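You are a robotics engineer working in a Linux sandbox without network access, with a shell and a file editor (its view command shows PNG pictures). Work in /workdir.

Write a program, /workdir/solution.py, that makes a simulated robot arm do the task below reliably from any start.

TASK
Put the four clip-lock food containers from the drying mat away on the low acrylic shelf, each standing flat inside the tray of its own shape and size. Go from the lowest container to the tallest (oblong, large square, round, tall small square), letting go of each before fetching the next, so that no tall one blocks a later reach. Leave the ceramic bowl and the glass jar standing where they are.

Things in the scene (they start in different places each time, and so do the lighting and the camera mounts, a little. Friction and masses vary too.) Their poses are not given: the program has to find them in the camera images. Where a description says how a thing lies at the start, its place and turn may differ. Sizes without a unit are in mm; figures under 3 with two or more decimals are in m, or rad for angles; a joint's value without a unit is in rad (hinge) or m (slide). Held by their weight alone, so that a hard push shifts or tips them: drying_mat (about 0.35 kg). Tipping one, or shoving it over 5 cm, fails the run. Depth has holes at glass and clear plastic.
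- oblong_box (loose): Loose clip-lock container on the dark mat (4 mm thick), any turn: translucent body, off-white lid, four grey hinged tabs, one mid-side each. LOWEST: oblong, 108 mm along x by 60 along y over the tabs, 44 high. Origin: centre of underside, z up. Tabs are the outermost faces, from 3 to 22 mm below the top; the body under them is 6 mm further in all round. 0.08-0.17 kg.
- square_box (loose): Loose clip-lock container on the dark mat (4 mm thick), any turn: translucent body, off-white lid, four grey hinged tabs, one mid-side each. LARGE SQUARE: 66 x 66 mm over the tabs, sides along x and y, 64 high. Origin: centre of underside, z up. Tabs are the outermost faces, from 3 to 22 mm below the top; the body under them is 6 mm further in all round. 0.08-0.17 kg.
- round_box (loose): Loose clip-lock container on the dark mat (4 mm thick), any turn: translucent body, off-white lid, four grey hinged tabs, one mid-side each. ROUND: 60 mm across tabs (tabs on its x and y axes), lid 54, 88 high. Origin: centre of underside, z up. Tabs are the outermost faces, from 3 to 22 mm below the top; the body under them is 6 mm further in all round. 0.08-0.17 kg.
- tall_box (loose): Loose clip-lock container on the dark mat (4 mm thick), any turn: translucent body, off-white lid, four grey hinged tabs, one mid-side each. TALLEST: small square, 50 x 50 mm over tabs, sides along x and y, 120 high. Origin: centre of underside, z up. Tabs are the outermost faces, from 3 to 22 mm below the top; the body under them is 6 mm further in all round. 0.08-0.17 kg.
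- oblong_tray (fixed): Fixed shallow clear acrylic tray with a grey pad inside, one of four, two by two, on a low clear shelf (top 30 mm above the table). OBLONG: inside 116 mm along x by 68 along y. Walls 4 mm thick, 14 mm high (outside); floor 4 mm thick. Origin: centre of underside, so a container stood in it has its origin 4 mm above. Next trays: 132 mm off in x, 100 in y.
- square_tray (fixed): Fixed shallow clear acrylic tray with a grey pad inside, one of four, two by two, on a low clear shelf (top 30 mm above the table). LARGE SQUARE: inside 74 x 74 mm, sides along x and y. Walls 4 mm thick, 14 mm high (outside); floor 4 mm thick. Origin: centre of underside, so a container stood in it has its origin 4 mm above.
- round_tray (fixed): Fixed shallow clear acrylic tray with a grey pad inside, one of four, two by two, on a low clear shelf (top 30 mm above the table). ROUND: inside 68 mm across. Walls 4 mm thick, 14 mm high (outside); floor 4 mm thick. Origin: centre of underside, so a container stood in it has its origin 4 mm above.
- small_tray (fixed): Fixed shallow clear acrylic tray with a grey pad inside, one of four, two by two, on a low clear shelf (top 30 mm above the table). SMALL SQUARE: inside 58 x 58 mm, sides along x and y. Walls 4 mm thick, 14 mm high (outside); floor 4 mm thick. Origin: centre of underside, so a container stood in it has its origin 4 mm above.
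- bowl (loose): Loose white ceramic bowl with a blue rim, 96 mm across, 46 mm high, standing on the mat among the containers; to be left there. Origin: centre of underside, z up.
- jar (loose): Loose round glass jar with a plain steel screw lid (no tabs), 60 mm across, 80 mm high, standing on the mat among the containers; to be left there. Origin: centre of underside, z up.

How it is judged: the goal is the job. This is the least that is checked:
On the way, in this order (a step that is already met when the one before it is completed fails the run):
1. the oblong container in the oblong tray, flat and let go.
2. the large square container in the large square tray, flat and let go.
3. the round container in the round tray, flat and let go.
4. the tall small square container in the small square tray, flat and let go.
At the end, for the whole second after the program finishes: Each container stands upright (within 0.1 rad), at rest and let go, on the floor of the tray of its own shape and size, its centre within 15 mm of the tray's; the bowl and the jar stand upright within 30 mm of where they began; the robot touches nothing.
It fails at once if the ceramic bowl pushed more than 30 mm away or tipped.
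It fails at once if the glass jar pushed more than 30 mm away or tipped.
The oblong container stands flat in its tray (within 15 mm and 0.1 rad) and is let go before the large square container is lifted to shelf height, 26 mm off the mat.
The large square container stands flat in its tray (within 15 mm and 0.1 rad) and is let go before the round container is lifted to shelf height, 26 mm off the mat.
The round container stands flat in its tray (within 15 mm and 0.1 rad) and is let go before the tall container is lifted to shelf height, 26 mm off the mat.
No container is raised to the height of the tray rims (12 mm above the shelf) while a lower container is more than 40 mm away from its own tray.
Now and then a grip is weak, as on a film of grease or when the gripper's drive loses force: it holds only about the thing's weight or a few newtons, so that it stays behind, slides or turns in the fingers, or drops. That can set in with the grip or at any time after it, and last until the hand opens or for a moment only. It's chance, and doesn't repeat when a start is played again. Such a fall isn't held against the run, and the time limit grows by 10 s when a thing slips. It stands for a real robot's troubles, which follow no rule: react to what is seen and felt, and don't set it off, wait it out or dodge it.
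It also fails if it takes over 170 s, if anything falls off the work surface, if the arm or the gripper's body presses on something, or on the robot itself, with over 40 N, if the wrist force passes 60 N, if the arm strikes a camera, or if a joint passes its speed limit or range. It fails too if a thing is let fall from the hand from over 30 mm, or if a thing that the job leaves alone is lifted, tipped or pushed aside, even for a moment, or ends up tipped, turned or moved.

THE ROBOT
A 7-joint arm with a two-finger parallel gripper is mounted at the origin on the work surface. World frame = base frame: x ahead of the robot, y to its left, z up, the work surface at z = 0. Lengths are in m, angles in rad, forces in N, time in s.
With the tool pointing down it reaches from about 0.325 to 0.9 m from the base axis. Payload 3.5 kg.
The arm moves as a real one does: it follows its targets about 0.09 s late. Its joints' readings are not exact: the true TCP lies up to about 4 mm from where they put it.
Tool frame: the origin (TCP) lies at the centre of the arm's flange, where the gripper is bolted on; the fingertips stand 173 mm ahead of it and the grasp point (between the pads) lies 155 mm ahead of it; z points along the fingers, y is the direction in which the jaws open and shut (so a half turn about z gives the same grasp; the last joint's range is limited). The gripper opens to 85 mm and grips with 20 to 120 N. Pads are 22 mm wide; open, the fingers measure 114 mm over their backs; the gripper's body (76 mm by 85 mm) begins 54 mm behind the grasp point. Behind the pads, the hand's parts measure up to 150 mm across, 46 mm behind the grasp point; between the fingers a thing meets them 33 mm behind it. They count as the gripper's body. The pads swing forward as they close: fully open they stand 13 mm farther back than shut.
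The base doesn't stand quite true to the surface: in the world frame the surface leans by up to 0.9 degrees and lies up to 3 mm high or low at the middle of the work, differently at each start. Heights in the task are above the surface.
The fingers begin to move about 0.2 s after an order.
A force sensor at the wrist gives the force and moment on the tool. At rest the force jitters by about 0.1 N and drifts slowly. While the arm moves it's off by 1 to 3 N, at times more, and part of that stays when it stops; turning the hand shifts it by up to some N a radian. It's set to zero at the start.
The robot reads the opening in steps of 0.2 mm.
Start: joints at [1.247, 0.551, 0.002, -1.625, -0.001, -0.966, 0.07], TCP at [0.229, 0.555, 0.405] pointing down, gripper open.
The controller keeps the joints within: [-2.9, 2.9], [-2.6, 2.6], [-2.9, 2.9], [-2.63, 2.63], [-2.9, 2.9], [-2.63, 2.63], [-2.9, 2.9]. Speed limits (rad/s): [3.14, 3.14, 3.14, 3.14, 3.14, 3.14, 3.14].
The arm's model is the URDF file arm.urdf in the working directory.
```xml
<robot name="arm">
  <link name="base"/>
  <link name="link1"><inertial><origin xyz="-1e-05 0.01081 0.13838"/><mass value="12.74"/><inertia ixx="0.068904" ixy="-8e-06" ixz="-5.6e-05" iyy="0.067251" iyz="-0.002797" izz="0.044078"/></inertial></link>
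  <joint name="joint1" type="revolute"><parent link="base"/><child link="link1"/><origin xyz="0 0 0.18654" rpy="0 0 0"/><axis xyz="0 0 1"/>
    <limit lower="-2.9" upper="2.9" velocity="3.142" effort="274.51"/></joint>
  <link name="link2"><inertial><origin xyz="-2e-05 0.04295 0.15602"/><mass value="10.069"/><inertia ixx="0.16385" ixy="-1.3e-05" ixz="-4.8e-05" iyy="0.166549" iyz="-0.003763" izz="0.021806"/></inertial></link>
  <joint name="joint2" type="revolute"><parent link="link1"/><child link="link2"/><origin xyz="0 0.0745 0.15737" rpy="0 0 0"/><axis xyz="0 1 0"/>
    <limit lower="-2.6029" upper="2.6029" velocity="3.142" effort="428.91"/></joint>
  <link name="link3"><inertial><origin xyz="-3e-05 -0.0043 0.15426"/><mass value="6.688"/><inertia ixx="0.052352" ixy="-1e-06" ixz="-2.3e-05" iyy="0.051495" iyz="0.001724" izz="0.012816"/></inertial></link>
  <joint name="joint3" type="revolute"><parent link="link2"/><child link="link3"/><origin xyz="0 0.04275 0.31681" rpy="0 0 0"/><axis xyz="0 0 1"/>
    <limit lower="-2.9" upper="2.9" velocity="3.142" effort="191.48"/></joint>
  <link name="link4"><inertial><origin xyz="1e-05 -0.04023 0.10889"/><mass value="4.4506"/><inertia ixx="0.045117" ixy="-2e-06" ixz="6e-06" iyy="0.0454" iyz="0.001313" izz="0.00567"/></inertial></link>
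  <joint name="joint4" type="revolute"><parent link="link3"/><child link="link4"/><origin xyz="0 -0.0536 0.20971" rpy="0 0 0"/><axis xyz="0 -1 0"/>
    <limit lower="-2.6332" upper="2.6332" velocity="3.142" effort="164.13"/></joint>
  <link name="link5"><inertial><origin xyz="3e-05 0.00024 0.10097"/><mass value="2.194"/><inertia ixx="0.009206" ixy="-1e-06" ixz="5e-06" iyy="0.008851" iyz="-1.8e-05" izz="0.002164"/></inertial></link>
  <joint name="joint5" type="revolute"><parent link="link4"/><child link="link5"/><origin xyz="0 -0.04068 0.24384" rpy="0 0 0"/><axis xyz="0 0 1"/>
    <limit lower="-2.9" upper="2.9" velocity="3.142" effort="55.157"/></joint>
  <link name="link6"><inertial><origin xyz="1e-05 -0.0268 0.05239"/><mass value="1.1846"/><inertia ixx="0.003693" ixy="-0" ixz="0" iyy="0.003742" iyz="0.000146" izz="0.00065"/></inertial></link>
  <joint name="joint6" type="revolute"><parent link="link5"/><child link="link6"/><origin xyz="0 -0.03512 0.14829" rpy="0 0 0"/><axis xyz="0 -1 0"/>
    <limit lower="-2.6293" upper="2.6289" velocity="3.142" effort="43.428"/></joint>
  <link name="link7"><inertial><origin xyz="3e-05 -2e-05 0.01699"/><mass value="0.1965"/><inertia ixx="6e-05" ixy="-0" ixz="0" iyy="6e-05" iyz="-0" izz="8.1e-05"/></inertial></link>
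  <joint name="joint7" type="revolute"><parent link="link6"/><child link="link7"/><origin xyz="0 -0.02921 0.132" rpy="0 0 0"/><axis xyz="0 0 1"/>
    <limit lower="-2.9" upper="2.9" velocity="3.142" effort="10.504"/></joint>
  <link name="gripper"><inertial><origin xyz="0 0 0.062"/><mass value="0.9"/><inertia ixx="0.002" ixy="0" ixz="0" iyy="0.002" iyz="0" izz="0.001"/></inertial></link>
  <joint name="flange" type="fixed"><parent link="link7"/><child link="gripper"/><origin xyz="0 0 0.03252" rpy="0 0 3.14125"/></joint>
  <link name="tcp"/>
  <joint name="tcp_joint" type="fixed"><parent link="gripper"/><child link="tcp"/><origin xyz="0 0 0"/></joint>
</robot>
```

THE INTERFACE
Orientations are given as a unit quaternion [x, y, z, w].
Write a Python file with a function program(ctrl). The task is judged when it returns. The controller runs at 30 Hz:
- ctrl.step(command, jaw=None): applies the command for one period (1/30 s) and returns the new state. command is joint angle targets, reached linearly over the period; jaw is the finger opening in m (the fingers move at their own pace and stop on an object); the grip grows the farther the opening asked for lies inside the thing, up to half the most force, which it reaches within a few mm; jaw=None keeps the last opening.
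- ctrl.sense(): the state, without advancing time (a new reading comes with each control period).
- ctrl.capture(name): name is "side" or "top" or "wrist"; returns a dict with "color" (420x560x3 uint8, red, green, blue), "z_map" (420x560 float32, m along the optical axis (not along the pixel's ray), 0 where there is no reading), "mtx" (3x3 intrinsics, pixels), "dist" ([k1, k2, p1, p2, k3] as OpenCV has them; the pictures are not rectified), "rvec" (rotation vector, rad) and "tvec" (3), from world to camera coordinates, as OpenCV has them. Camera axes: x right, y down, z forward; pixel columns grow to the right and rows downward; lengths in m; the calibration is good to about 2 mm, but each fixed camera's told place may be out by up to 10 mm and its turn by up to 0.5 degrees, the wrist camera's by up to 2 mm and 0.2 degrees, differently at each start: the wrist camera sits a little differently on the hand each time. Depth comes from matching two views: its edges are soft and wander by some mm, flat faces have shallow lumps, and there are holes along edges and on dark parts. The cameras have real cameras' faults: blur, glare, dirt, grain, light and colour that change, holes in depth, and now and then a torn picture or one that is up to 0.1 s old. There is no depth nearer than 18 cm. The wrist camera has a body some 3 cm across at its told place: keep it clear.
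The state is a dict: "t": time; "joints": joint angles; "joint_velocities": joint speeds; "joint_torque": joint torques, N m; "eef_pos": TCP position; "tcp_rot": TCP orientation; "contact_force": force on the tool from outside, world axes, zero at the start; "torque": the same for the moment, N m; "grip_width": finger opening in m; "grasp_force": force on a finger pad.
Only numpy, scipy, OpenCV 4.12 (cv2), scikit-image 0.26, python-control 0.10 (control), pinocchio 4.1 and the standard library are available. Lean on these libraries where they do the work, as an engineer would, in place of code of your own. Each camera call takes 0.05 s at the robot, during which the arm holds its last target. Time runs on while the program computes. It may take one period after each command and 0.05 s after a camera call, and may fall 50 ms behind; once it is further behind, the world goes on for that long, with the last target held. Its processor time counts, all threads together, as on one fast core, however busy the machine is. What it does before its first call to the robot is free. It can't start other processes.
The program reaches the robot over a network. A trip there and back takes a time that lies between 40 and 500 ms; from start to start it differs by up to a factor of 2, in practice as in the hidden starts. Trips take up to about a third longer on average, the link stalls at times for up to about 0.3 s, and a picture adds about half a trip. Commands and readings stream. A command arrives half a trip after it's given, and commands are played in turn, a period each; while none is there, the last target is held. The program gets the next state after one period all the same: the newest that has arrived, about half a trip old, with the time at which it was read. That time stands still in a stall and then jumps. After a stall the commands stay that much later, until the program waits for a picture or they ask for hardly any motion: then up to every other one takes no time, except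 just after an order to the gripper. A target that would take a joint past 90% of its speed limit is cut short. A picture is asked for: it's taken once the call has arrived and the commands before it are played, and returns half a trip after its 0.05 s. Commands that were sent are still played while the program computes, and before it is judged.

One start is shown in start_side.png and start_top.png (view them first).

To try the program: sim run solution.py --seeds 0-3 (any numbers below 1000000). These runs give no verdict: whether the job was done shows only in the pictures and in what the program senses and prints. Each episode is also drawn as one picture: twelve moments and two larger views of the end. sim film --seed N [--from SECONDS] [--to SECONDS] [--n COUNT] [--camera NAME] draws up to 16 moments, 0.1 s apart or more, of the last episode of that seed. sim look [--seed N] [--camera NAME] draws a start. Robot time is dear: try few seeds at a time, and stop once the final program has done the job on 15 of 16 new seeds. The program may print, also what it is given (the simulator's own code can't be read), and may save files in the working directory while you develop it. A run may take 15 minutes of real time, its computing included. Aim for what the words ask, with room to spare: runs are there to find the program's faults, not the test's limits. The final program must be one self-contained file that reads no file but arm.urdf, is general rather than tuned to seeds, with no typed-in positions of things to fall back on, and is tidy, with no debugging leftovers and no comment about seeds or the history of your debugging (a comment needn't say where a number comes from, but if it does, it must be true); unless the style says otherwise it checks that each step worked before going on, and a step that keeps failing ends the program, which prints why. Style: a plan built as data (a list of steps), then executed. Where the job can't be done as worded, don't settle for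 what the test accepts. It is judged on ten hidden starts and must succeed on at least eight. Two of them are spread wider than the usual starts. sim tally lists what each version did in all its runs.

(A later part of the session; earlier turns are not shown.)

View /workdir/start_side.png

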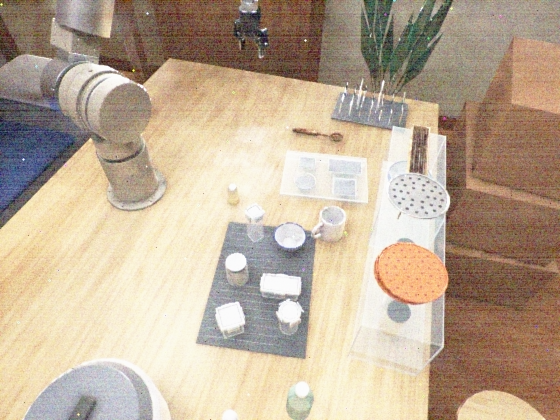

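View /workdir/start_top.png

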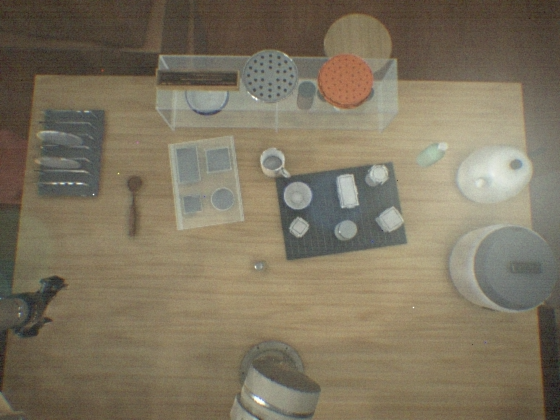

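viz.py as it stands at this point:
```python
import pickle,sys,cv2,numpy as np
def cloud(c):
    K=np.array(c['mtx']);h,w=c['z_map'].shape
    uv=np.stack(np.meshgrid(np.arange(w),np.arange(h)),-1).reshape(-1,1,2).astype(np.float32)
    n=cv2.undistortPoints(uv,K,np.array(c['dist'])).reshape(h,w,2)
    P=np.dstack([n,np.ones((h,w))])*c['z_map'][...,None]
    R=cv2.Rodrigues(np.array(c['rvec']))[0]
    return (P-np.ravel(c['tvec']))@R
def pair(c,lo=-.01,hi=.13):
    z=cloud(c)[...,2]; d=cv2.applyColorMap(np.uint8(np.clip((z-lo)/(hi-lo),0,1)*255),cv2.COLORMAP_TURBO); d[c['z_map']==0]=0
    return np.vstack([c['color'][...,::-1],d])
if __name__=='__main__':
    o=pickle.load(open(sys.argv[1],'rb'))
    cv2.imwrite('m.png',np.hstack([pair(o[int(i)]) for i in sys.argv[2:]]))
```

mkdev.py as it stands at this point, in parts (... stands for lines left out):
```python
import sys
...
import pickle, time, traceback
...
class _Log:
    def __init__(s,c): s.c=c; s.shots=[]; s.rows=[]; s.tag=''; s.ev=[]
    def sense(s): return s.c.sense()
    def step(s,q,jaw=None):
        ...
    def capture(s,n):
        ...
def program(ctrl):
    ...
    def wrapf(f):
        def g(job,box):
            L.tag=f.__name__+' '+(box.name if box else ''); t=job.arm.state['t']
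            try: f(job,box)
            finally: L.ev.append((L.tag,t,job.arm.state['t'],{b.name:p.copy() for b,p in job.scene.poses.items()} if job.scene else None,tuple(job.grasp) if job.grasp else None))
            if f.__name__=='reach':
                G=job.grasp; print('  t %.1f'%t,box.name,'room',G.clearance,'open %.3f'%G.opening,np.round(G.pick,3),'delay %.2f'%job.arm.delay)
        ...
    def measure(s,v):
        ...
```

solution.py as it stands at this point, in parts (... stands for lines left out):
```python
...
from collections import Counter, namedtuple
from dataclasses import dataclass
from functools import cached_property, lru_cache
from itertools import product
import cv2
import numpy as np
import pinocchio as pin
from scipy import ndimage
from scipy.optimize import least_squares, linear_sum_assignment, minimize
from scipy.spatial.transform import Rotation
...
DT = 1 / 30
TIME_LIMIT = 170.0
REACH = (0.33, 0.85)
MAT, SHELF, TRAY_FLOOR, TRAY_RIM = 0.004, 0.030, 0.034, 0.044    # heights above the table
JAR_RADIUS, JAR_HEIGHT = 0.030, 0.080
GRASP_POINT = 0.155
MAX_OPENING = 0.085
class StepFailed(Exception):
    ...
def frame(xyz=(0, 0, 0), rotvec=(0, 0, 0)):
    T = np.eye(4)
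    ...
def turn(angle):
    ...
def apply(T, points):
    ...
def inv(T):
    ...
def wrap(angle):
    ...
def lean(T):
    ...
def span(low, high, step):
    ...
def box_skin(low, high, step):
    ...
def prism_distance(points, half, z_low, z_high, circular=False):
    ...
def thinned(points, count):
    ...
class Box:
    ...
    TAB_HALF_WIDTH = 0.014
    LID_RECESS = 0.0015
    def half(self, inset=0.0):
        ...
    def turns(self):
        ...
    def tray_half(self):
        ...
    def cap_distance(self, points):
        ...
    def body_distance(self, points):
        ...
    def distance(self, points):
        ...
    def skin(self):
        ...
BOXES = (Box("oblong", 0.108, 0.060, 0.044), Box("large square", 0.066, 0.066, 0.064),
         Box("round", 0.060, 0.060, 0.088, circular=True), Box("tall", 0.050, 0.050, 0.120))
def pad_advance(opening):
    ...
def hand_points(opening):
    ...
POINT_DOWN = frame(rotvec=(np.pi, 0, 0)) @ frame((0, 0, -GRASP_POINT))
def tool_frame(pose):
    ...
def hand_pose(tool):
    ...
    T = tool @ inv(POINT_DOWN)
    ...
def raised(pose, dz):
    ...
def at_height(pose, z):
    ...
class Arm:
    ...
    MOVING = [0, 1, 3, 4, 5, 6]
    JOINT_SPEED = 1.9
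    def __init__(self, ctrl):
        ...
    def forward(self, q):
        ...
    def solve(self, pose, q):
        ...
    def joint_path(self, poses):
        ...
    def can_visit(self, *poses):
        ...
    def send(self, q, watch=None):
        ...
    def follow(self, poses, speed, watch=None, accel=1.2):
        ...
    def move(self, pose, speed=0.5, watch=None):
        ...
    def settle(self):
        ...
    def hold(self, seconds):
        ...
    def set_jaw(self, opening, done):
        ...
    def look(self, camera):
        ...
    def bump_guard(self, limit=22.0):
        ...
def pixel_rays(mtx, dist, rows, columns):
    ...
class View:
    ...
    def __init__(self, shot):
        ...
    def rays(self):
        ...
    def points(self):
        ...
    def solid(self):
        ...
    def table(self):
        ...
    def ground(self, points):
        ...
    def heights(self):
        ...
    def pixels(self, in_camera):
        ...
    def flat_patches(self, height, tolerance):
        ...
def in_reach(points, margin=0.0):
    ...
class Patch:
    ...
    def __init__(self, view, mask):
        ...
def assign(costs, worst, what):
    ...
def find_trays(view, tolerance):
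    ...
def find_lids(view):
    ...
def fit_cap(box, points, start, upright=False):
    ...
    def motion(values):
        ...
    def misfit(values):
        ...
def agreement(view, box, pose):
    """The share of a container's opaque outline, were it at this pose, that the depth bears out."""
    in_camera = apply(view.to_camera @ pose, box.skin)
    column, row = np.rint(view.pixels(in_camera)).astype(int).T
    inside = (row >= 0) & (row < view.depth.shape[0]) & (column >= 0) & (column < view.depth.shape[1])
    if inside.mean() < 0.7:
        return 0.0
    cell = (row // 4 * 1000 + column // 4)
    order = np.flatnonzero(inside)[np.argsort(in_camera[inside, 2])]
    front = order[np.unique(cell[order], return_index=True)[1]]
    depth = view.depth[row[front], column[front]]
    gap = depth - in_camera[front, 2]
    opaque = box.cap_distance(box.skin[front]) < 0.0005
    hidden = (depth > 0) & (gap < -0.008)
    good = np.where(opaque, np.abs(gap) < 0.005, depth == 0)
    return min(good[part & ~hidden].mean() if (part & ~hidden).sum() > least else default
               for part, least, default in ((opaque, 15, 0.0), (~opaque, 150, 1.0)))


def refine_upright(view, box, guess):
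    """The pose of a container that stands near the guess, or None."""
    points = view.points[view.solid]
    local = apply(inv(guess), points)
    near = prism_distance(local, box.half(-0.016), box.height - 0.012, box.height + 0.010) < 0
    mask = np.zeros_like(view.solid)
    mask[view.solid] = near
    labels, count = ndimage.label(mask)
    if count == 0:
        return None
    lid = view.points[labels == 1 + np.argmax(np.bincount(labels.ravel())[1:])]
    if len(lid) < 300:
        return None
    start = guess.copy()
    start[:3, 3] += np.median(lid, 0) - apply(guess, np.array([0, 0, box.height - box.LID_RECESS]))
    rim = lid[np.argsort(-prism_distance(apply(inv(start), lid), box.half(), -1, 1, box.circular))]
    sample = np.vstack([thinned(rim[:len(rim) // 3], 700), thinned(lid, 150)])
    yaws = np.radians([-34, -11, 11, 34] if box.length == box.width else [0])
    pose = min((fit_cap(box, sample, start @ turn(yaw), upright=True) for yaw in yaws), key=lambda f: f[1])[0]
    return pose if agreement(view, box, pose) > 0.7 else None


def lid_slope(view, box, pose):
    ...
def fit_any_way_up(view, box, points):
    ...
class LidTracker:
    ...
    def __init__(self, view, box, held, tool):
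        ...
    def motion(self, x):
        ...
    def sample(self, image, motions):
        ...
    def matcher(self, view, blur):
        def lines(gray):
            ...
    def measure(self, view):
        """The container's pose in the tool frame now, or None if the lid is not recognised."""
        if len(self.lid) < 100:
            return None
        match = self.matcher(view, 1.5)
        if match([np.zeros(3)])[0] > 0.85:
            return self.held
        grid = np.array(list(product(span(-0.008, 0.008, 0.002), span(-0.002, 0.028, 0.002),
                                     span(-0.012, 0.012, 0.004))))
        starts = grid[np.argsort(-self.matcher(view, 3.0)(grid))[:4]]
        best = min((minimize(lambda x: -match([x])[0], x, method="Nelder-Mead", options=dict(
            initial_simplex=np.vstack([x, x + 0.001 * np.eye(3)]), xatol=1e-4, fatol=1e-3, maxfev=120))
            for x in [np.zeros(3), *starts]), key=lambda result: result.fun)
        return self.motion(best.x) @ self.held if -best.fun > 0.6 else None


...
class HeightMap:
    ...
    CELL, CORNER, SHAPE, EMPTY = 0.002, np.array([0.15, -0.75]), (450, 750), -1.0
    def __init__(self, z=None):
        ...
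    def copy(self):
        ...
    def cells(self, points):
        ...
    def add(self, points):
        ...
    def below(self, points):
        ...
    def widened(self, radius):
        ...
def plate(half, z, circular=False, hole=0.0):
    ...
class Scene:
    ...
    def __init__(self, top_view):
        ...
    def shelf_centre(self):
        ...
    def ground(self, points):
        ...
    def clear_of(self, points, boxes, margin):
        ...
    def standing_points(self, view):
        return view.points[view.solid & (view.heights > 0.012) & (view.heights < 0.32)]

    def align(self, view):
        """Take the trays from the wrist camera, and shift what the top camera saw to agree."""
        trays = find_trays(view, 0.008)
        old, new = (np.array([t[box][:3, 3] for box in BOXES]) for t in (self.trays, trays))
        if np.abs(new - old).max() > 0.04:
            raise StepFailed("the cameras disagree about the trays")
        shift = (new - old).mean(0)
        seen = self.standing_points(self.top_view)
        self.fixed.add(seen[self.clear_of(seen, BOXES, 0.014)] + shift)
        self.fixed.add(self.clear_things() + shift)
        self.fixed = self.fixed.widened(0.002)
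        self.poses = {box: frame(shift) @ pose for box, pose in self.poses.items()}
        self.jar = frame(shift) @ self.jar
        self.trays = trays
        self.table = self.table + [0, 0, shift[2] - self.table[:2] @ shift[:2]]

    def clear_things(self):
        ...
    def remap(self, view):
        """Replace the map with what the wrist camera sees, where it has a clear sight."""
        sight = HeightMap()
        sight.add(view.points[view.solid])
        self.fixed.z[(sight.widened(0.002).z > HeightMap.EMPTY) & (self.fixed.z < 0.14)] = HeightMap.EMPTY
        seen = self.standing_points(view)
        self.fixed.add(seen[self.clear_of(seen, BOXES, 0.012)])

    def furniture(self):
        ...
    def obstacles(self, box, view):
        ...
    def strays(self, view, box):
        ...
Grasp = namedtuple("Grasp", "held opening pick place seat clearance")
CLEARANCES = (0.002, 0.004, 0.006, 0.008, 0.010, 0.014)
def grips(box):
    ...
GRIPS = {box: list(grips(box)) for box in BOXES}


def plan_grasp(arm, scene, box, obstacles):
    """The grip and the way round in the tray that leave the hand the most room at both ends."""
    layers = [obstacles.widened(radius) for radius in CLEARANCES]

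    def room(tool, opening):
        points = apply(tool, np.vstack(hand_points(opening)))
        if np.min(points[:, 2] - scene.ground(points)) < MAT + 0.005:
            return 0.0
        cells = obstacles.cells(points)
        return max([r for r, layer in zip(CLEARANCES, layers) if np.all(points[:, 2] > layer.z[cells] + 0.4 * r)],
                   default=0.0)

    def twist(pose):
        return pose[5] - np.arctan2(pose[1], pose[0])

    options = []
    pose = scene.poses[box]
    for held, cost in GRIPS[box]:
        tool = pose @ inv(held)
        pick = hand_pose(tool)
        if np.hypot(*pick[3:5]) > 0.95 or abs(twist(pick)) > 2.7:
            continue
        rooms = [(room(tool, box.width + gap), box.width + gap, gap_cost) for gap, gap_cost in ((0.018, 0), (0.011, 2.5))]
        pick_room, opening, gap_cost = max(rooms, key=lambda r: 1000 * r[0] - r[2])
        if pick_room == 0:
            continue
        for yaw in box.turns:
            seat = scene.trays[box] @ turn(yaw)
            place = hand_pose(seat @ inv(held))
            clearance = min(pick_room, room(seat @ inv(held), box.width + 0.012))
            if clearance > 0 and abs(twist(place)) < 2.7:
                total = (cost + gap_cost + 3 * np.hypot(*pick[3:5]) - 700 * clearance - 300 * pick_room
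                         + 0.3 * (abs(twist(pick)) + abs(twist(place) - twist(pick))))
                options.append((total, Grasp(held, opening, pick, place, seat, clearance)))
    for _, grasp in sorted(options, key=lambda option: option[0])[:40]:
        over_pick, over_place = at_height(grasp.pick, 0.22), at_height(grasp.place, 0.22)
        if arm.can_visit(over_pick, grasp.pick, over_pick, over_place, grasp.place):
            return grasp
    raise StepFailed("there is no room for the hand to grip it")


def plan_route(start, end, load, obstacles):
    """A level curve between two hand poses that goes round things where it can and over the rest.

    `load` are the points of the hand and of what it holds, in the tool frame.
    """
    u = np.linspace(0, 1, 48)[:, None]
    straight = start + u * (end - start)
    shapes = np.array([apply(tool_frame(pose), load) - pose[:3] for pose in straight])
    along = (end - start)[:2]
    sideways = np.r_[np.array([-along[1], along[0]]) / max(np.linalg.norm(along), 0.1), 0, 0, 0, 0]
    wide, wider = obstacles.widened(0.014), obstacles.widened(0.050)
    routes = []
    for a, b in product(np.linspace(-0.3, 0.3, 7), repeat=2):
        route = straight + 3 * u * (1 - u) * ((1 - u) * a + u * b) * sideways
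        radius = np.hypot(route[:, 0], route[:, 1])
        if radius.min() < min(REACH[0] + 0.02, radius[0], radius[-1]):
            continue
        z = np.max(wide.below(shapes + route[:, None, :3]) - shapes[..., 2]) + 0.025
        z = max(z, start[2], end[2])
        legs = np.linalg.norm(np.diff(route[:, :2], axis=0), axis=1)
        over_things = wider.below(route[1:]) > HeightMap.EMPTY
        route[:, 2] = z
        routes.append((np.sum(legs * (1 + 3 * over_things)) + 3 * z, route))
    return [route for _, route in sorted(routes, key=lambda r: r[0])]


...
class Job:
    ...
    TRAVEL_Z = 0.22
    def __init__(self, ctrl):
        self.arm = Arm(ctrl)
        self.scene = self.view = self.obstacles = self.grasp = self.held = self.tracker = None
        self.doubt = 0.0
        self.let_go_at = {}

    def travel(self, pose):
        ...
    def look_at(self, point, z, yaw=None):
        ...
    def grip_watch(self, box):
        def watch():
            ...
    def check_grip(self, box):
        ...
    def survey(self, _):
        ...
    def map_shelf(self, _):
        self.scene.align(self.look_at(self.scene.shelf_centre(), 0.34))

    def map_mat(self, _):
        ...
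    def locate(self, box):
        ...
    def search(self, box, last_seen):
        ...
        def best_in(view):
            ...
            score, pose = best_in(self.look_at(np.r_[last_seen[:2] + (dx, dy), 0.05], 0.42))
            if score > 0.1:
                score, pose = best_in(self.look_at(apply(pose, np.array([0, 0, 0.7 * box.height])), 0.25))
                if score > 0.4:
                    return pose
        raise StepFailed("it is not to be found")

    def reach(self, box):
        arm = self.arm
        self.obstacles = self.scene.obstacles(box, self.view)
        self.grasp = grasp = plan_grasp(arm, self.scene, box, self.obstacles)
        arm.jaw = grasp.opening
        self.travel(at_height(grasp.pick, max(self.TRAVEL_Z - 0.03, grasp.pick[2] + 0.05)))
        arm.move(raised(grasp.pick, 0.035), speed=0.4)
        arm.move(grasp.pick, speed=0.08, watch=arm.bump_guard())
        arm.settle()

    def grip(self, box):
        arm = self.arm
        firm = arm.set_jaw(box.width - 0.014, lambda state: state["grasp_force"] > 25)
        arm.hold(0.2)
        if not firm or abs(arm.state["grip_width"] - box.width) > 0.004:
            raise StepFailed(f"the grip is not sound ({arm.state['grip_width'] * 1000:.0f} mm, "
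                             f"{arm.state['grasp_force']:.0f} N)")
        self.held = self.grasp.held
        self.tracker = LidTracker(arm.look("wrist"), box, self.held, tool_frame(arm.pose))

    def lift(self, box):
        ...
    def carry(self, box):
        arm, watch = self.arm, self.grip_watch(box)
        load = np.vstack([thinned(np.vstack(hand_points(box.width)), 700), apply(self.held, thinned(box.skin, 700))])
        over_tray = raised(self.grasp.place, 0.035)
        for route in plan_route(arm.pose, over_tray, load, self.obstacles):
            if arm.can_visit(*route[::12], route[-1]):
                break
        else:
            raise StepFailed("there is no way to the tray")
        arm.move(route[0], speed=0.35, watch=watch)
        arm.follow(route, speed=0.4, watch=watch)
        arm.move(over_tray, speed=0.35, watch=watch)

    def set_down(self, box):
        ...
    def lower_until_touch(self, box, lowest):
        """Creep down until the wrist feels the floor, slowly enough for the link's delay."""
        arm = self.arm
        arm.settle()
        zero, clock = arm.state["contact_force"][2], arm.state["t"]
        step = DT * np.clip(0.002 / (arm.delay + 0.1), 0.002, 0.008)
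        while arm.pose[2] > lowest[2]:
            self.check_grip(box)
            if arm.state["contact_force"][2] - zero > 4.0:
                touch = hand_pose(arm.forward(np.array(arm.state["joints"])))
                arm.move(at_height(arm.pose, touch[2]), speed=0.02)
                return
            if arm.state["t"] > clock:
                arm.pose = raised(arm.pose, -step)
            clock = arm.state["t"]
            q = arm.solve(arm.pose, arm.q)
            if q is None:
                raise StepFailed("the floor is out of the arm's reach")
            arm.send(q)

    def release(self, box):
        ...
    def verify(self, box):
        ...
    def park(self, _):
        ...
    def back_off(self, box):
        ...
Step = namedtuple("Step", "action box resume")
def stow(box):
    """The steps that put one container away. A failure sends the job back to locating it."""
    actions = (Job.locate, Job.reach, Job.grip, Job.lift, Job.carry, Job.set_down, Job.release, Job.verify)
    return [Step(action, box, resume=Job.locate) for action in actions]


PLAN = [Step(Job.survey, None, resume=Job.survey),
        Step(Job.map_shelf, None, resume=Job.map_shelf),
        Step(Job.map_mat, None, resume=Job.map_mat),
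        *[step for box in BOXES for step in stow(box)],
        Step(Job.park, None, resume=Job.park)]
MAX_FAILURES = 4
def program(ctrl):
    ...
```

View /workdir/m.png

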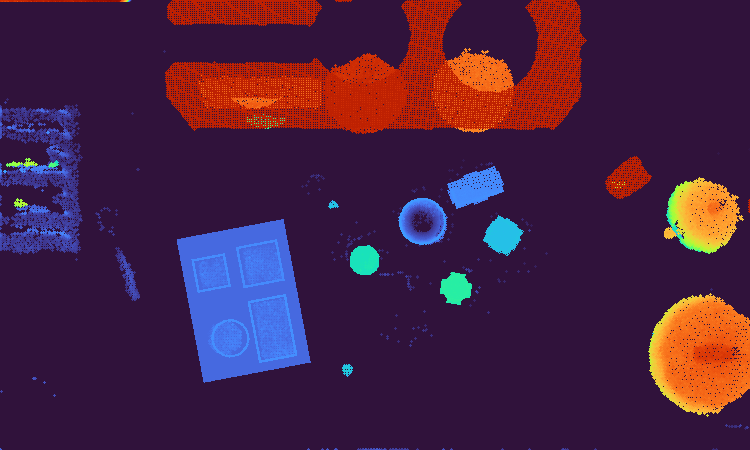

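```bash
cd /workdir; python - <<'E'
s=open('solution.py').read()
def rep(a,b):
    global s
    assert s.count(a)==1,a
    s=s.replace(a,b)
rep('''        seen = self.standing_points(self.top_view)
        self.fixed.add(seen[self.clear_of(seen, BOXES, 0.014)] + shift)
''','''        top = self.top_view
        seen = top.points[(top.depth > 0) & (top.heights > 0.018) & (top.heights < 0.32)]
        self.fixed.add(seen[self.clear_of(seen, BOXES, 0.016)] + shift)
''')
rep('''        sight.add(view.points[view.solid])
        self.fixed.z[(sight.widened(0.002).z > HeightMap.EMPTY) & (self.fixed.z < 0.14)] = HeightMap.EMPTY
''','''        sight.add(view.points[view.solid & (view.heights < 0.008)])
        self.fixed.z[(sight.z > HeightMap.EMPTY) & (self.fixed.z < 0.14)] = HeightMap.EMPTY
''')
rep('''        """Replace the map with what the wrist camera sees, where it has a clear sight."""''','''        """Clear the map where the wrist camera sees bare table, and add what it sees standing."""''')
rep('''        return view.points[view.solid & (view.heights > 0.012) & (view.heights < 0.32)]''','''        sound = ndimage.binary_opening(view.depth > 0) & (view.solid | (view.heights > 0.03))
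        return view.points[sound & (view.heights > 0.012) & (view.heights < 0.32)]''')
rep("> 0.7 else None","> 0.6 else None")
rep('''        rooms = [(room(tool, box.width + gap), box.width + gap, gap_cost) for gap, gap_cost in ((0.018, 0), (0.011, 2.5))]
        pick_room, opening, gap_cost = max(rooms, key=lambda r: 1000 * r[0] - r[2])
        if pick_room == 0:
            continue
''','''        pick_cost, opening = min((crowding(tool, box.width + gap) + 0.07 / gap, box.width + gap)
                                 for gap in (0.018, 0.011))
        if pick_cost == np.inf:
            continue
''')
rep('''            clearance = min(pick_room, room(seat @ inv(held), box.width + 0.012))
            if clearance > 0 and abs(twist(place)) < 2.7:
                total = (cost + gap_cost + 3 * np.hypot(*pick[3:5]) - 700 * clearance - 300 * pick_room
                         + 0.3 * (abs(twist(pick)) + abs(twist(place) - twist(pick))))
                options.append((total, Grasp(held, opening, pick, place, seat, clearance)))
''','''            total = (cost + pick_cost + crowding(seat @ inv(held), box.width + 0.014) + 3 * np.hypot(*pick[3:5])
                     + 0.3 * (abs(twist(pick)) + abs(twist(place) - twist(pick))))
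            if total < np.inf and abs(twist(place)) < 2.7:
                options.append((total, Grasp(held, opening, pick, place, seat, pick_cost)))
''')
rep('''    def room(tool, opening):
''','''    def crowding(tool, opening):
''')
rep('''            return 0.0
        cells = obstacles.cells(points)
        return max([r for r, layer in zip(CLEARANCES, layers) if np.all(points[:, 2] > layer.z[cells] + 0.4 * r)],
                   default=0.0)
''','''            return np.inf
        cells = obstacles.cells(points)
        return min((0.06 / r for r, layer in zip(CLEARANCES, layers)
                    if np.all(points[:, 2] > layer.z[cells] + 0.4 * r)), default=np.inf)
''')
rep('''        self.scene.align(self.look_at(self.scene.shelf_centre(), 0.34))
''','''        self.scene.align(self.look_at(self.scene.shelf_centre(), 0.34))
''')
open('solution.py','w').write(s)
E
python mkdev.py; sim run dev.py --seeds 1
```

```text
seed 1: ran (71.77 s, 3.62 s of it while the program computed)
  peaks (forces smoothed over 0.04 s; joint_speed as a share of its limit): {'wrist_N': 22.2, 'joint_speed': 0.49}
  printed:
      t 7.5 oblong room 16.363636363636363 open 0.071 [ 0.676 -0.204  0.037  0.     0.    -1.286] delay 0.40
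       lid set_down oblong ncc0 0.77 (array([0.8, 0. , 0.1]), np.float64(0.01))
    oblong container in its tray: 2.3 mm off centre, +0.5 mm high, leaning 0.007 rad
      t 28.1 large square room 8.174603174603176 open 0.084 [ 0.578 -0.257  0.052 -0.     0.    -0.566] delay 0.41
       lid set_down large square ncc0 0.74 (array([ 1.6,  0. , -0.4]), np.float64(0.02))
    large square container in its tray: 2.8 mm off centre, +0.7 mm high, leaning 0.008 rad
      t 47.4 round room 8.174603174603176 open 0.078 [ 0.472 -0.163  0.079 -0.201  0.058  1.289] delay 0.41
       lid set_down round ncc0 0.68 (array([0.1, 0. , 0.2]), np.float64(0.0))
    round container in its tray: 1.3 mm off centre, +0.2 mm high, leaning 0.004 rad
    67.2 s, reach tall: there is no room for the hand to grip it
    68.1 s, reach tall: there is no room for the hand to grip it
    69.2 s, reach tall: there is no room for the hand to grip it
    70.0 s, reach tall: there is no room for the hand to grip it
    Giving up: 'reach tall' failed 4 times, last because there is no room for the hand to grip it.
    data/r2186483.pkl
seed 1 drawn, picture: /workdir/pics/film_2_1.png
1 run
```

View /workdir/pics/film_2_1.png

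```bash
cd /workdir; cat > show.py <<'E'
import pickle,sys,cv2,numpy as np
import matplotlib; matplotlib.use('Agg'); import matplotlib.pyplot as plt
from viz import *
sh,rows,ev=pickle.load(open(sys.argv[1],'rb'))
print([(i,c['tag'],round(c['s']['t'],1)) for i,c in enumerate(sh)])
print([(e[0],round(e[2]-e[1],1)) for e in ev])
t=np.array([r[3]['t'] for r in rows]);f,ax=plt.subplots(4,1,figsize=(18,11),sharex=True)
ax[0].plot(t,[r[3]['contact_force'] for r in rows]);ax[1].plot(t,[r[3]['grip_width'] for r in rows],t,[r[2] for r in rows]);ax[2].plot(t,[r[3]['grasp_force'] for r in rows]);ax[3].plot(t,[r[3]['eef_pos'] for r in rows])
for a in ax:a.grid()
for e in ev: ax[3].text(e[1],-.3,e[0][:12],rotation=90,size=8)
plt.tight_layout();plt.savefig('p.png')
if len(sys.argv)>2: cv2.imwrite('m.png',np.hstack([pair(sh[int(i)]) for i in sys.argv[2:]]))
E
python show.py data/r2186483.pkl 4 5 6 18
```

View /workdir/p.png

View /workdir/m.png

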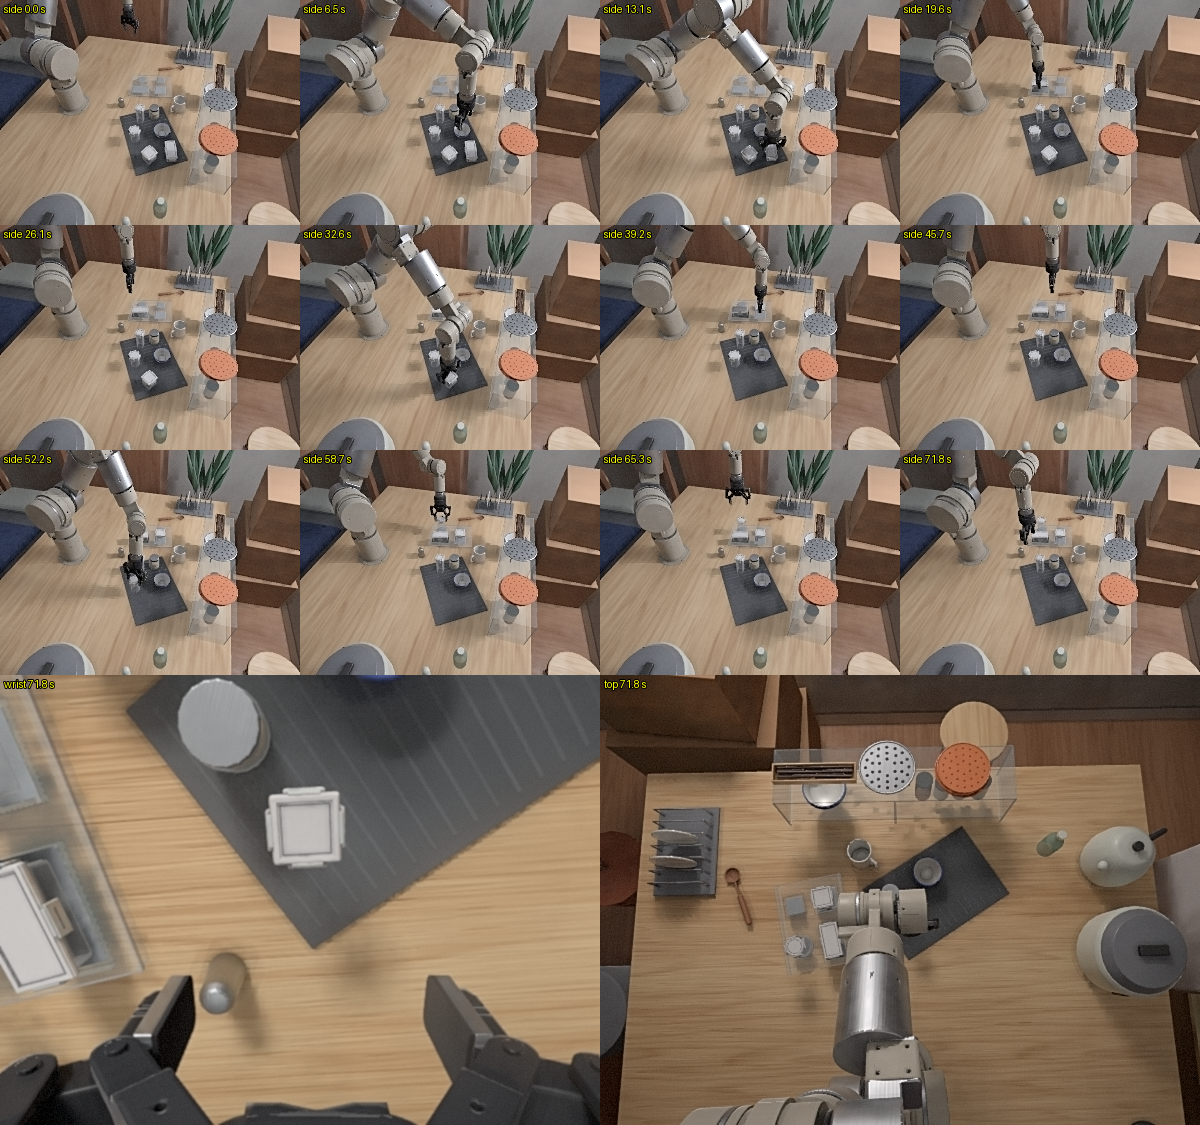

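```text
[(0, 'survey ', 0.3), (1, 'map_shelf ', 2.7), (2, 'map_mat ', 5.0), (3, 'locate oblong', 7.5), (4, 'grip oblong', 12.1), (5, 'lift oblong', 12.9), (6, 'set_down oblong', 17.9), (7, 'verify oblong', 25.6), (8, 'locate large square', 28.1), (9, 'grip large square', 31.9), (10, 'lift large square', 32.8), (11, 'set_down large square', 37.5), (12, 'verify large square', 45.1), (13, 'locate round', 47.4), (14, 'grip round', 52.0), (15, 'lift round', 52.8), (16, 'set_down round', 57.4), (17, 'verify round', 64.9), (18, 'locate tall', 67.2), (19, 'locate tall', 68.1), (20, 'locate tall', 69.2), (21, 'locate tall', 70.0)]
[('survey ', 0.3), ('map_shelf ', 2.4), ('map_mat ', 2.4), ('locate oblong', 2.5), ('reach oblong', 3.4), ('grip oblong', 1.1), ('lift oblong', 0.8), ('carry oblong', 4.4), ('set_down oblong', 4.9), ('release oblong', 1.0), ('verify oblong', 2.4), ('locate large square', 2.5), ('reach large square', 2.6), ('grip large square', 1.2), ('lift large square', 0.8), ('carry large square', 4.1), ('set_down large square', 4.7), ('release large square', 1.0), ('verify large square', 2.5), ('locate round', 2.3), ('reach round', 3.4), ('grip round', 1.2), ('lift round', 0.9), ('carry round', 3.9), ('set_down round', 5.0), ('release round', 1.0), ('verify round', 2.1), ('locate tall', 2.3), ('reach tall', 0.0), ('locate tall', 0.7), ('reach tall', 0.0), ('locate tall', 0.9), ('reach tall', 0.0), ('locate tall', 0.7), ('reach tall', 0.0)]
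```

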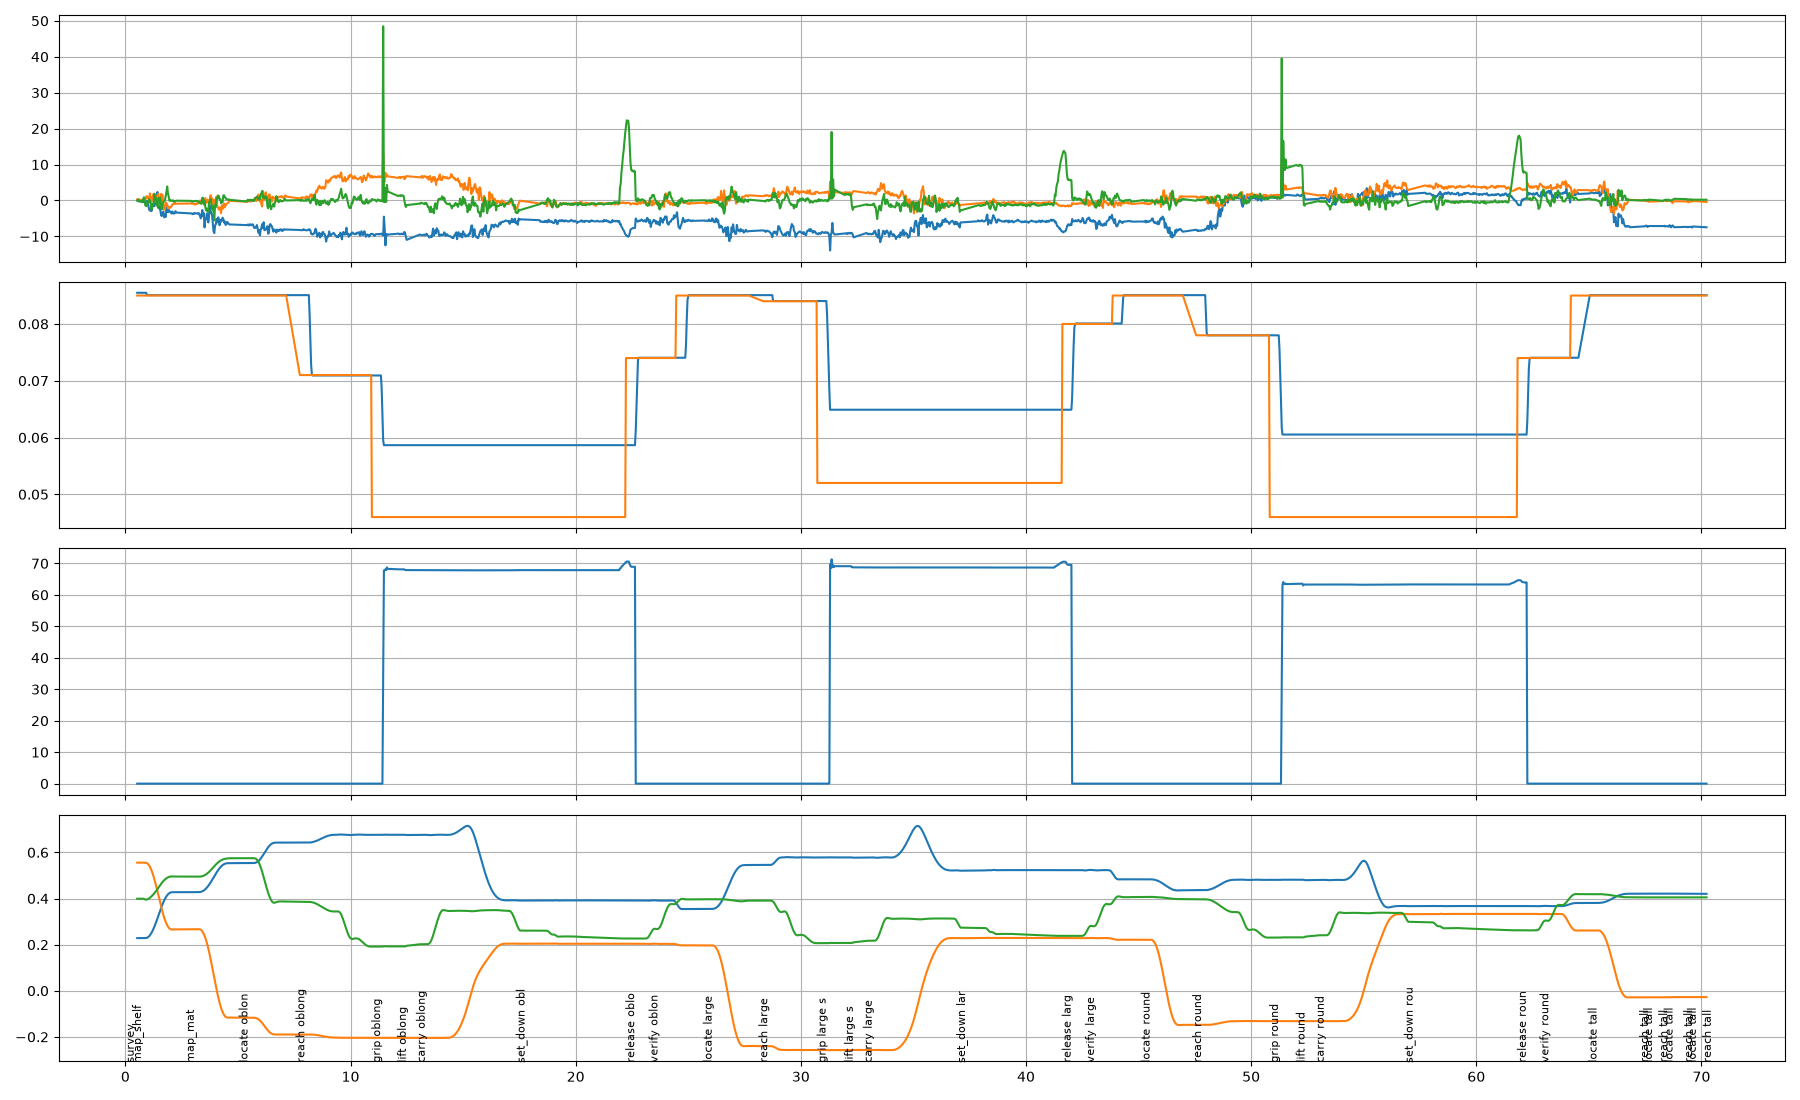

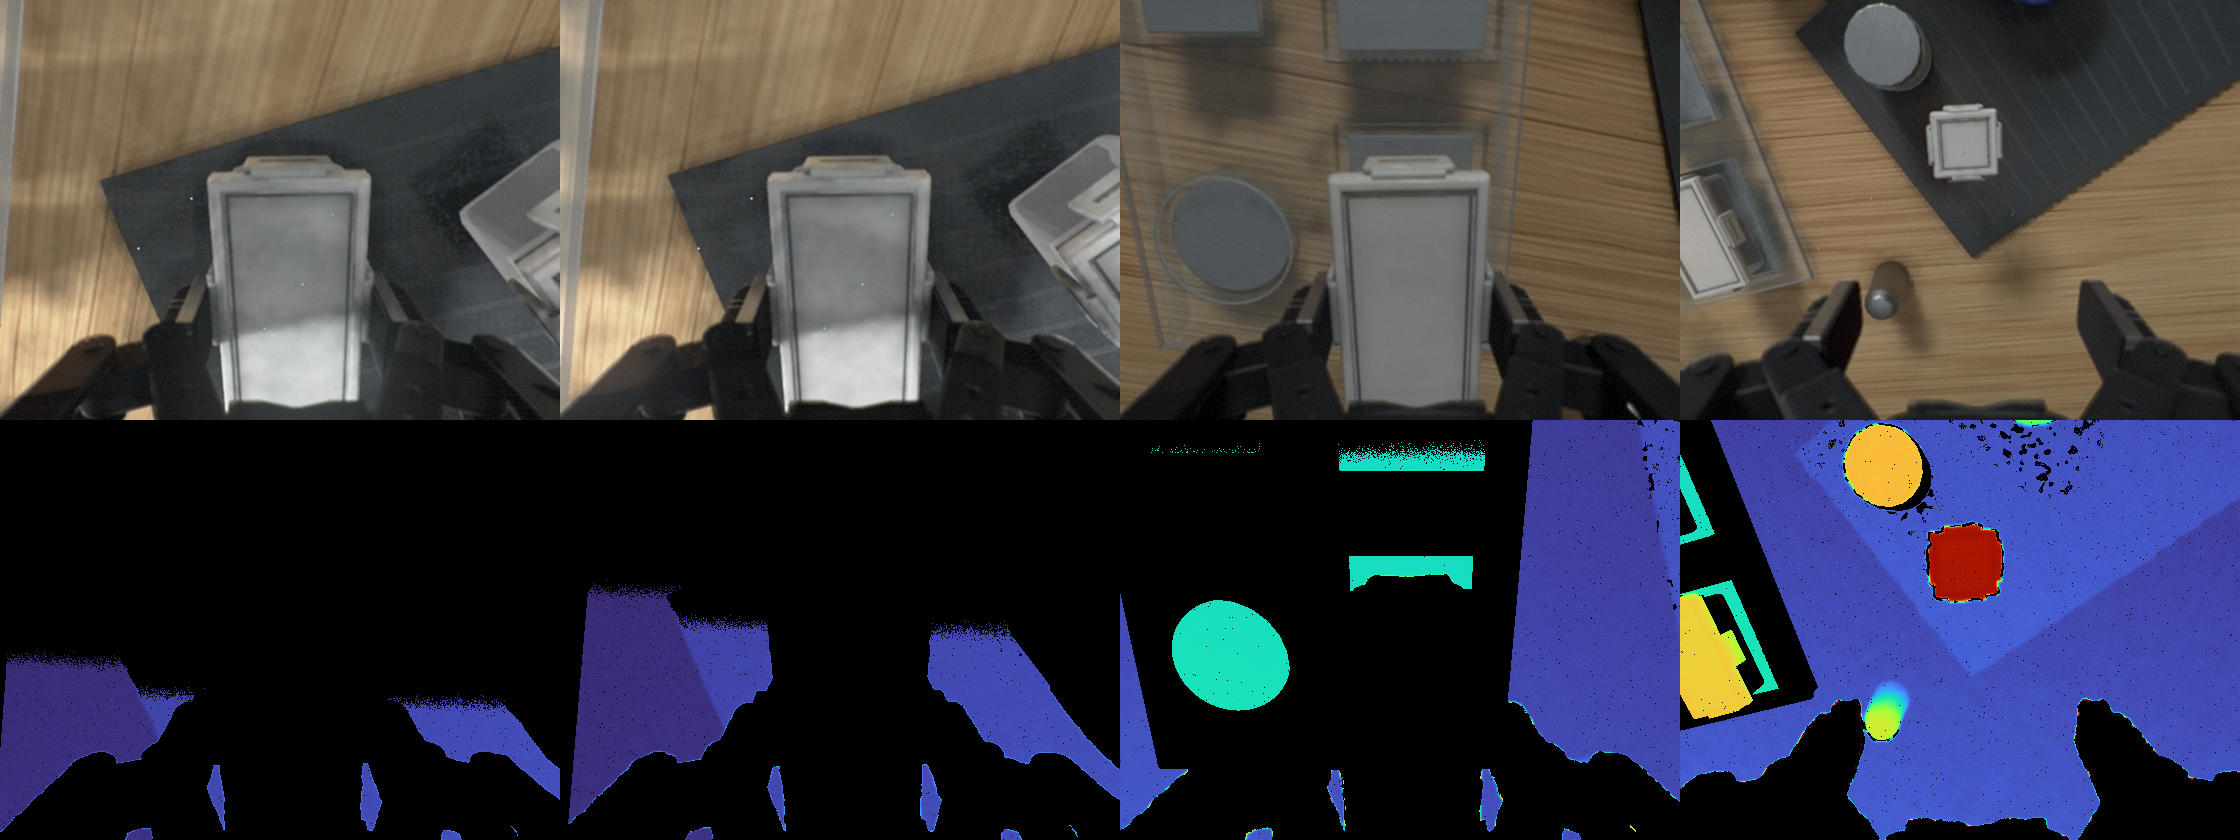

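```bash
cd /workdir; cat > ed.py <<'E'
s=open('solution.py').read()
def rep(a,b):
    global s
    assert s.count(a)==1,a
    s=s.replace(a,b)
def done(): open('solution.py','w').write(s)
E
python - <<'E'
from ed import *
rep('''        sound = ndimage.binary_opening(view.depth > 0) & (view.solid | (view.heights > 0.03))
        return view.points[sound & (view.heights > 0.012) & (view.heights < 0.32)]''','''        return view.points[ndimage.binary_opening(view.solid & (view.heights > 0.012) & (view.heights < 0.32))]''')
rep('''        return self.motion(best.x) @ self.held if -best.fun > 0.6 else None
''','''        if -best.fun < 0.55:
            return None
        return self.held if np.abs(best.x).max() < 0.002 else self.motion(best.x) @ self.held
''')
rep('''        firm = arm.set_jaw(box''','''        for opening in np.arange(arm.jaw, box.width - 0.006, -0.001):
            arm.jaw = opening
            arm.hold(DT)
        firm = arm.set_jaw(box''')
rep("np.clip(0.002 / (arm.delay + 0.1), 0.002, 0.008)","np.clip(0.0015 / (arm.delay + 0.1), 0.002, 0.006)")
rep("- zero > 4.0","- zero > 3.5")
rep('''        arm, watch = self.arm, self.grip_watch(box)
        load = np.vstack([thinned(np.vstack(hand_points(box.width)), 700), apply(self.held, thinned(box.skin, 700))])
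        over_tray = raised(self.grasp.place, 0.035)
        for route in plan_route(arm.pose, over_tray, load, self.obstacles):
            if arm.can_visit(*route[::12], route[-1]):
                break
        else:
            raise StepFailed("there is no way to the tray")
        arm.move(route[0], speed=0.35, watch=watch)
        arm.follow(route, speed=0.4, watch=watch)
        arm.move(over_tray, speed=0.35, watch=watch)
''','''        arm, watch = self.arm, self.grip_watch(box)
        arm.move(self.route[0], speed=0.35, watch=watch)
        arm.follow(self.route, speed=0.4, watch=watch)
        arm.move(raised(self.grasp.place, 0.035), speed=0.35, watch=watch)
''')
rep('''    def reach(self, box):
        arm = self.arm
        self.obstacles = self.scene.obstacles(box, self.view)
        self.grasp = grasp = plan_grasp(arm, self.scene, box, self.obstacles)
''','''    def prepare(self, box):
        obstacles = self.scene.obstacles(box, self.view)
        self.grasp = plan_grasp(self.arm, self.scene, box, obstacles)
        self.route = plan_route(self.arm, box, self.grasp, obstacles)

    def reach(self, box):
        arm, grasp = self.arm, self.grasp
''')
rep('''def plan_route(start, end, load, obstacles):
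    """A level curve between two hand poses that goes round things where it can and over the rest.

    `load` are the points of the hand and of what it holds, in the tool frame.
    """
''','''def plan_route(arm, box, grasp, obstacles):
    """A level curve from over the container to over its tray, round things where it can be, else over them."""
    start, end = raised(grasp.pick, 0.015), raised(grasp.place, 0.035)
    load = np.vstack([thinned(np.vstack(hand_points(box.width)), 600), apply(grasp.held, thinned(box.skin, 600))])
''')
rep('''    return [route for _, route in sorted(routes, key=lambda r: r[0])]
''','''    for _, route in sorted(routes, key=lambda r: r[0]):
        if arm.can_visit(*route[::12], route[-1]):
            return route
    raise StepFailed("there is no way to the tray")
''')
rep("(Job.locate, Job.reach, Job.grip, Job.lift, Job.carry, Job.set_down, Job.release, Job.verify)","(Job.locate, Job.prepare, Job.reach, Job.grip, Job.lift, Job.carry, Job.set_down, Job.release,\n               Job.verify)")
rep("self.obstacles = self.grasp = self.held = self.tracker = None\n        self.doubt = 0.0\n        self.let_go_at = {}\n","self.grasp = self.route = self.held = self.tracker = None\n")
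done()
E
sed -i "s/'delay %.2f'%job.arm.delay)/'delay %.2f'%job.arm.delay,'carry bottom %.3f'%(job.route[0][2]-G.pick[2]))/; s/'room',G.clearance/'cost %.1f'%G.clearance/" mkdev.py
python mkdev.py; sim run dev.py --seeds 2-7
```

```text
seed 2: ran (76.08 s, 3.68 s of it while the program computed)
  peaks (forces smoothed over 0.04 s; joint_speed as a share of its limit): {'wrist_N': 13.06, 'joint_speed': 0.54}
  printed:
      t 7.0 oblong cost 8.2 open 0.078 [ 0.521 -0.141  0.03   0.     0.     0.161] delay 0.29 carry bottom 0.069
    oblong container in its tray: 1.5 mm off centre, +0.4 mm high, leaning 0.002 rad
      t 23.9 large square cost 11.4 open 0.084 [ 0.373 -0.388  0.046  0.     0.    -0.195] delay 0.28 carry bottom 0.110
    large square container in its tray: 2.1 mm off centre, +1.3 mm high, leaning 0.010 rad
      t 41.2 round cost 8.2 open 0.078 [ 0.472 -0.362  0.066  0.     0.     0.546] delay 0.28 carry bottom 0.124
    round container in its tray: 1.9 mm off centre, +0.8 mm high, leaning 0.010 rad
      t 59.5 tall cost 8.2 open 0.068 [ 0.542 -0.277  0.101  0.     0.     0.295] delay 0.28 carry bottom 0.100
    tall container in its tray: 1.6 mm off centre, +1.6 mm high, leaning 0.012 rad
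    All four containers are in their trays.
    data/r2187685.pkl
seed 3: ran (72.23 s, 3.51 s of it while the program computed)
  peaks (forces smoothed over 0.04 s; joint_speed as a share of its limit): {'wrist_N': 12.49, 'joint_speed': 0.5}
  printed:
      t 6.4 oblong cost 8.2 open 0.078 [ 0.551 -0.03   0.033  0.     0.     0.283] delay 0.27 carry bottom 0.066
    oblong container in its tray: 1.1 mm off centre, +0.1 mm high, leaning 0.002 rad
      t 21.2 large square cost 8.2 open 0.084 [ 0.455 -0.279  0.044  0.     0.    -1.437] delay 0.27 carry bottom 0.147
    large square container in its tray: 0.9 mm off centre, +0.2 mm high, leaning 0.002 rad
      t 39.0 round cost 8.2 open 0.078 [ 0.477 -0.18   0.07   0.     0.     0.036] delay 0.26 carry bottom 0.100
    round container in its tray: 1.5 mm off centre, -0.2 mm high, leaning 0.003 rad
      t 55.7 tall cost 8.2 open 0.068 [ 0.422 -0.082  0.104 -0.     0.    -0.673] delay 0.27 carry bottom 0.119
    tall container in its tray: 1.4 mm off centre, -0.3 mm high, leaning 0.005 rad
    All four containers are in their trays.
    data/r2187640.pkl
seed 4: ran (86.43 s, 3.91 s of it while the program computed)
  peaks (forces smoothed over 0.04 s; joint_speed as a share of its limit): {'wrist_N': 12.99, 'joint_speed': 0.6}
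  printed:
      t 7.9 oblong cost 8.2 open 0.078 [ 0.369 -0.325  0.038  0.     0.    -1.805] delay 0.39 carry bottom 0.111
    oblong container in its tray: 1.3 mm off centre, -0.6 mm high, leaning 0.001 rad
      t 28.4 large square cost 8.2 open 0.084 [ 0.54  -0.454  0.054  0.     0.    -3.183] delay 0.39 carry bottom 0.175
    large square container in its tray: 1.2 mm off centre, +0.2 mm high, leaning 0.003 rad
      t 50.1 round cost 8.2 open 0.078 [ 0.399 -0.179  0.075  0.     0.    -0.037] delay 0.39 carry bottom 0.061
    round container in its tray: 1.6 mm off centre, +0.5 mm high, leaning 0.011 rad
      t 67.3 tall cost 8.2 open 0.068 [ 0.496 -0.228  0.109  0.     0.    -1.199] delay 0.39 carry bottom 0.139
    tall container in its tray: 0.5 mm off centre, -0.0 mm high, leaning 0.002 rad
    All four containers are in their trays.
    data/r2187733.pkl
seed 5: ran (12.42 s, 1.35 s of it while the program computed)
  peaks (forces smoothed over 0.04 s; joint_speed as a share of its limit): {'wrist_N': 8.5, 'joint_speed': 0.37}
  printed:
    7.9 s, prepare oblong: there is no room for the hand to grip it
    9.0 s, prepare oblong: there is no room for the hand to grip it
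    9.9 s, prepare oblong: there is no room for the hand to grip it
    10.7 s, prepare oblong: there is no room for the hand to grip it
    Giving up: 'prepare oblong' failed 4 times, last because there is no room for the hand to grip it.
    data/r2187174.pkl
seed 6: ran (78.28 s, 2.5 s of it while the program computed)
  peaks (forces smoothed over 0.04 s; joint_speed as a share of its limit): {'wrist_N': 10.5, 'joint_speed': 0.6}
  printed:
      t 6.9 oblong cost 16.4 open 0.071 [ 0.61  -0.332  0.042  0.633 -0.197 -1.873] delay 0.31 carry bottom 0.121
    oblong container in its tray: 1.7 mm off centre, -0.8 mm high, leaning 0.003 rad
      t 27.1 large square cost 8.2 open 0.084 [ 0.533 -0.044  0.05   0.    -0.    -0.886] delay 0.31 carry bottom 0.065
    large square container in its tray: 1.5 mm off centre, -0.3 mm high, leaning 0.012 rad
      t 44.2 round cost 8.2 open 0.078 [ 0.596 -0.11   0.075  0.     0.    -1.563] delay 0.32 carry bottom 0.067
    round container in its tray: 4.0 mm off centre, +0.1 mm high, leaning 0.010 rad
      t 61.4 tall cost 8.2 open 0.068 [ 0.537 -0.281  0.109  0.    -0.    -0.029] delay 0.31 carry bottom 0.075
    tall container in its tray: 2.6 mm off centre, +0.6 mm high, leaning 0.007 rad
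    All four containers are in their trays.
    data/r2187878.pkl
seed 7: ran (87.76 s, 2.88 s of it while the program computed)
  peaks (forces smoothed over 0.04 s; joint_speed as a share of its limit): {'wrist_N': 12.71, 'joint_speed': 0.53}
  printed:
      t 7.4 oblong cost 8.2 open 0.078 [ 0.576 -0.288  0.031  0.2    0.063 -1.267] delay 0.43 carry bottom 0.115
    oblong container in its tray: 1.7 mm off centre, +0.6 mm high, leaning 0.006 rad
      t 28.1 large square cost 8.2 open 0.084 [ 0.472 -0.252  0.044  0.     0.    -1.57 ] delay 0.46 carry bottom 0.097
    large square container in its tray: 1.3 mm off centre, +1.4 mm high, leaning 0.001 rad
      t 48.2 round cost 8.2 open 0.078 [ 0.485 -0.157  0.07   0.    -0.    -0.076] delay 0.47 carry bottom 0.071
    round container in its tray: 0.4 mm off centre, +1.2 mm high, leaning 0.006 rad
      t 67.6 tall cost 8.2 open 0.068 [ 0.516 -0.434  0.101  0.     0.    -0.467] delay 0.45 carry bottom 0.107
    tall container in its tray: 1.3 mm off centre, +1.2 mm high, leaning 0.004 rad
    All four containers are in their trays.
    data/r2188647.pkl
seed 2 drawn, picture: /workdir/pics/film_8_2.png
seed 3 drawn, picture: /workdir/pics/film_8_3.png
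seed 4 drawn, picture: /workdir/pics/film_8_4.png
seed 5 drawn, picture: /workdir/pics/film_8_5.png
seed 6 drawn, picture: /workdir/pics/film_8_6.png
seed 7 drawn, picture: /workdir/pics/film_8_7.png
6 run
```

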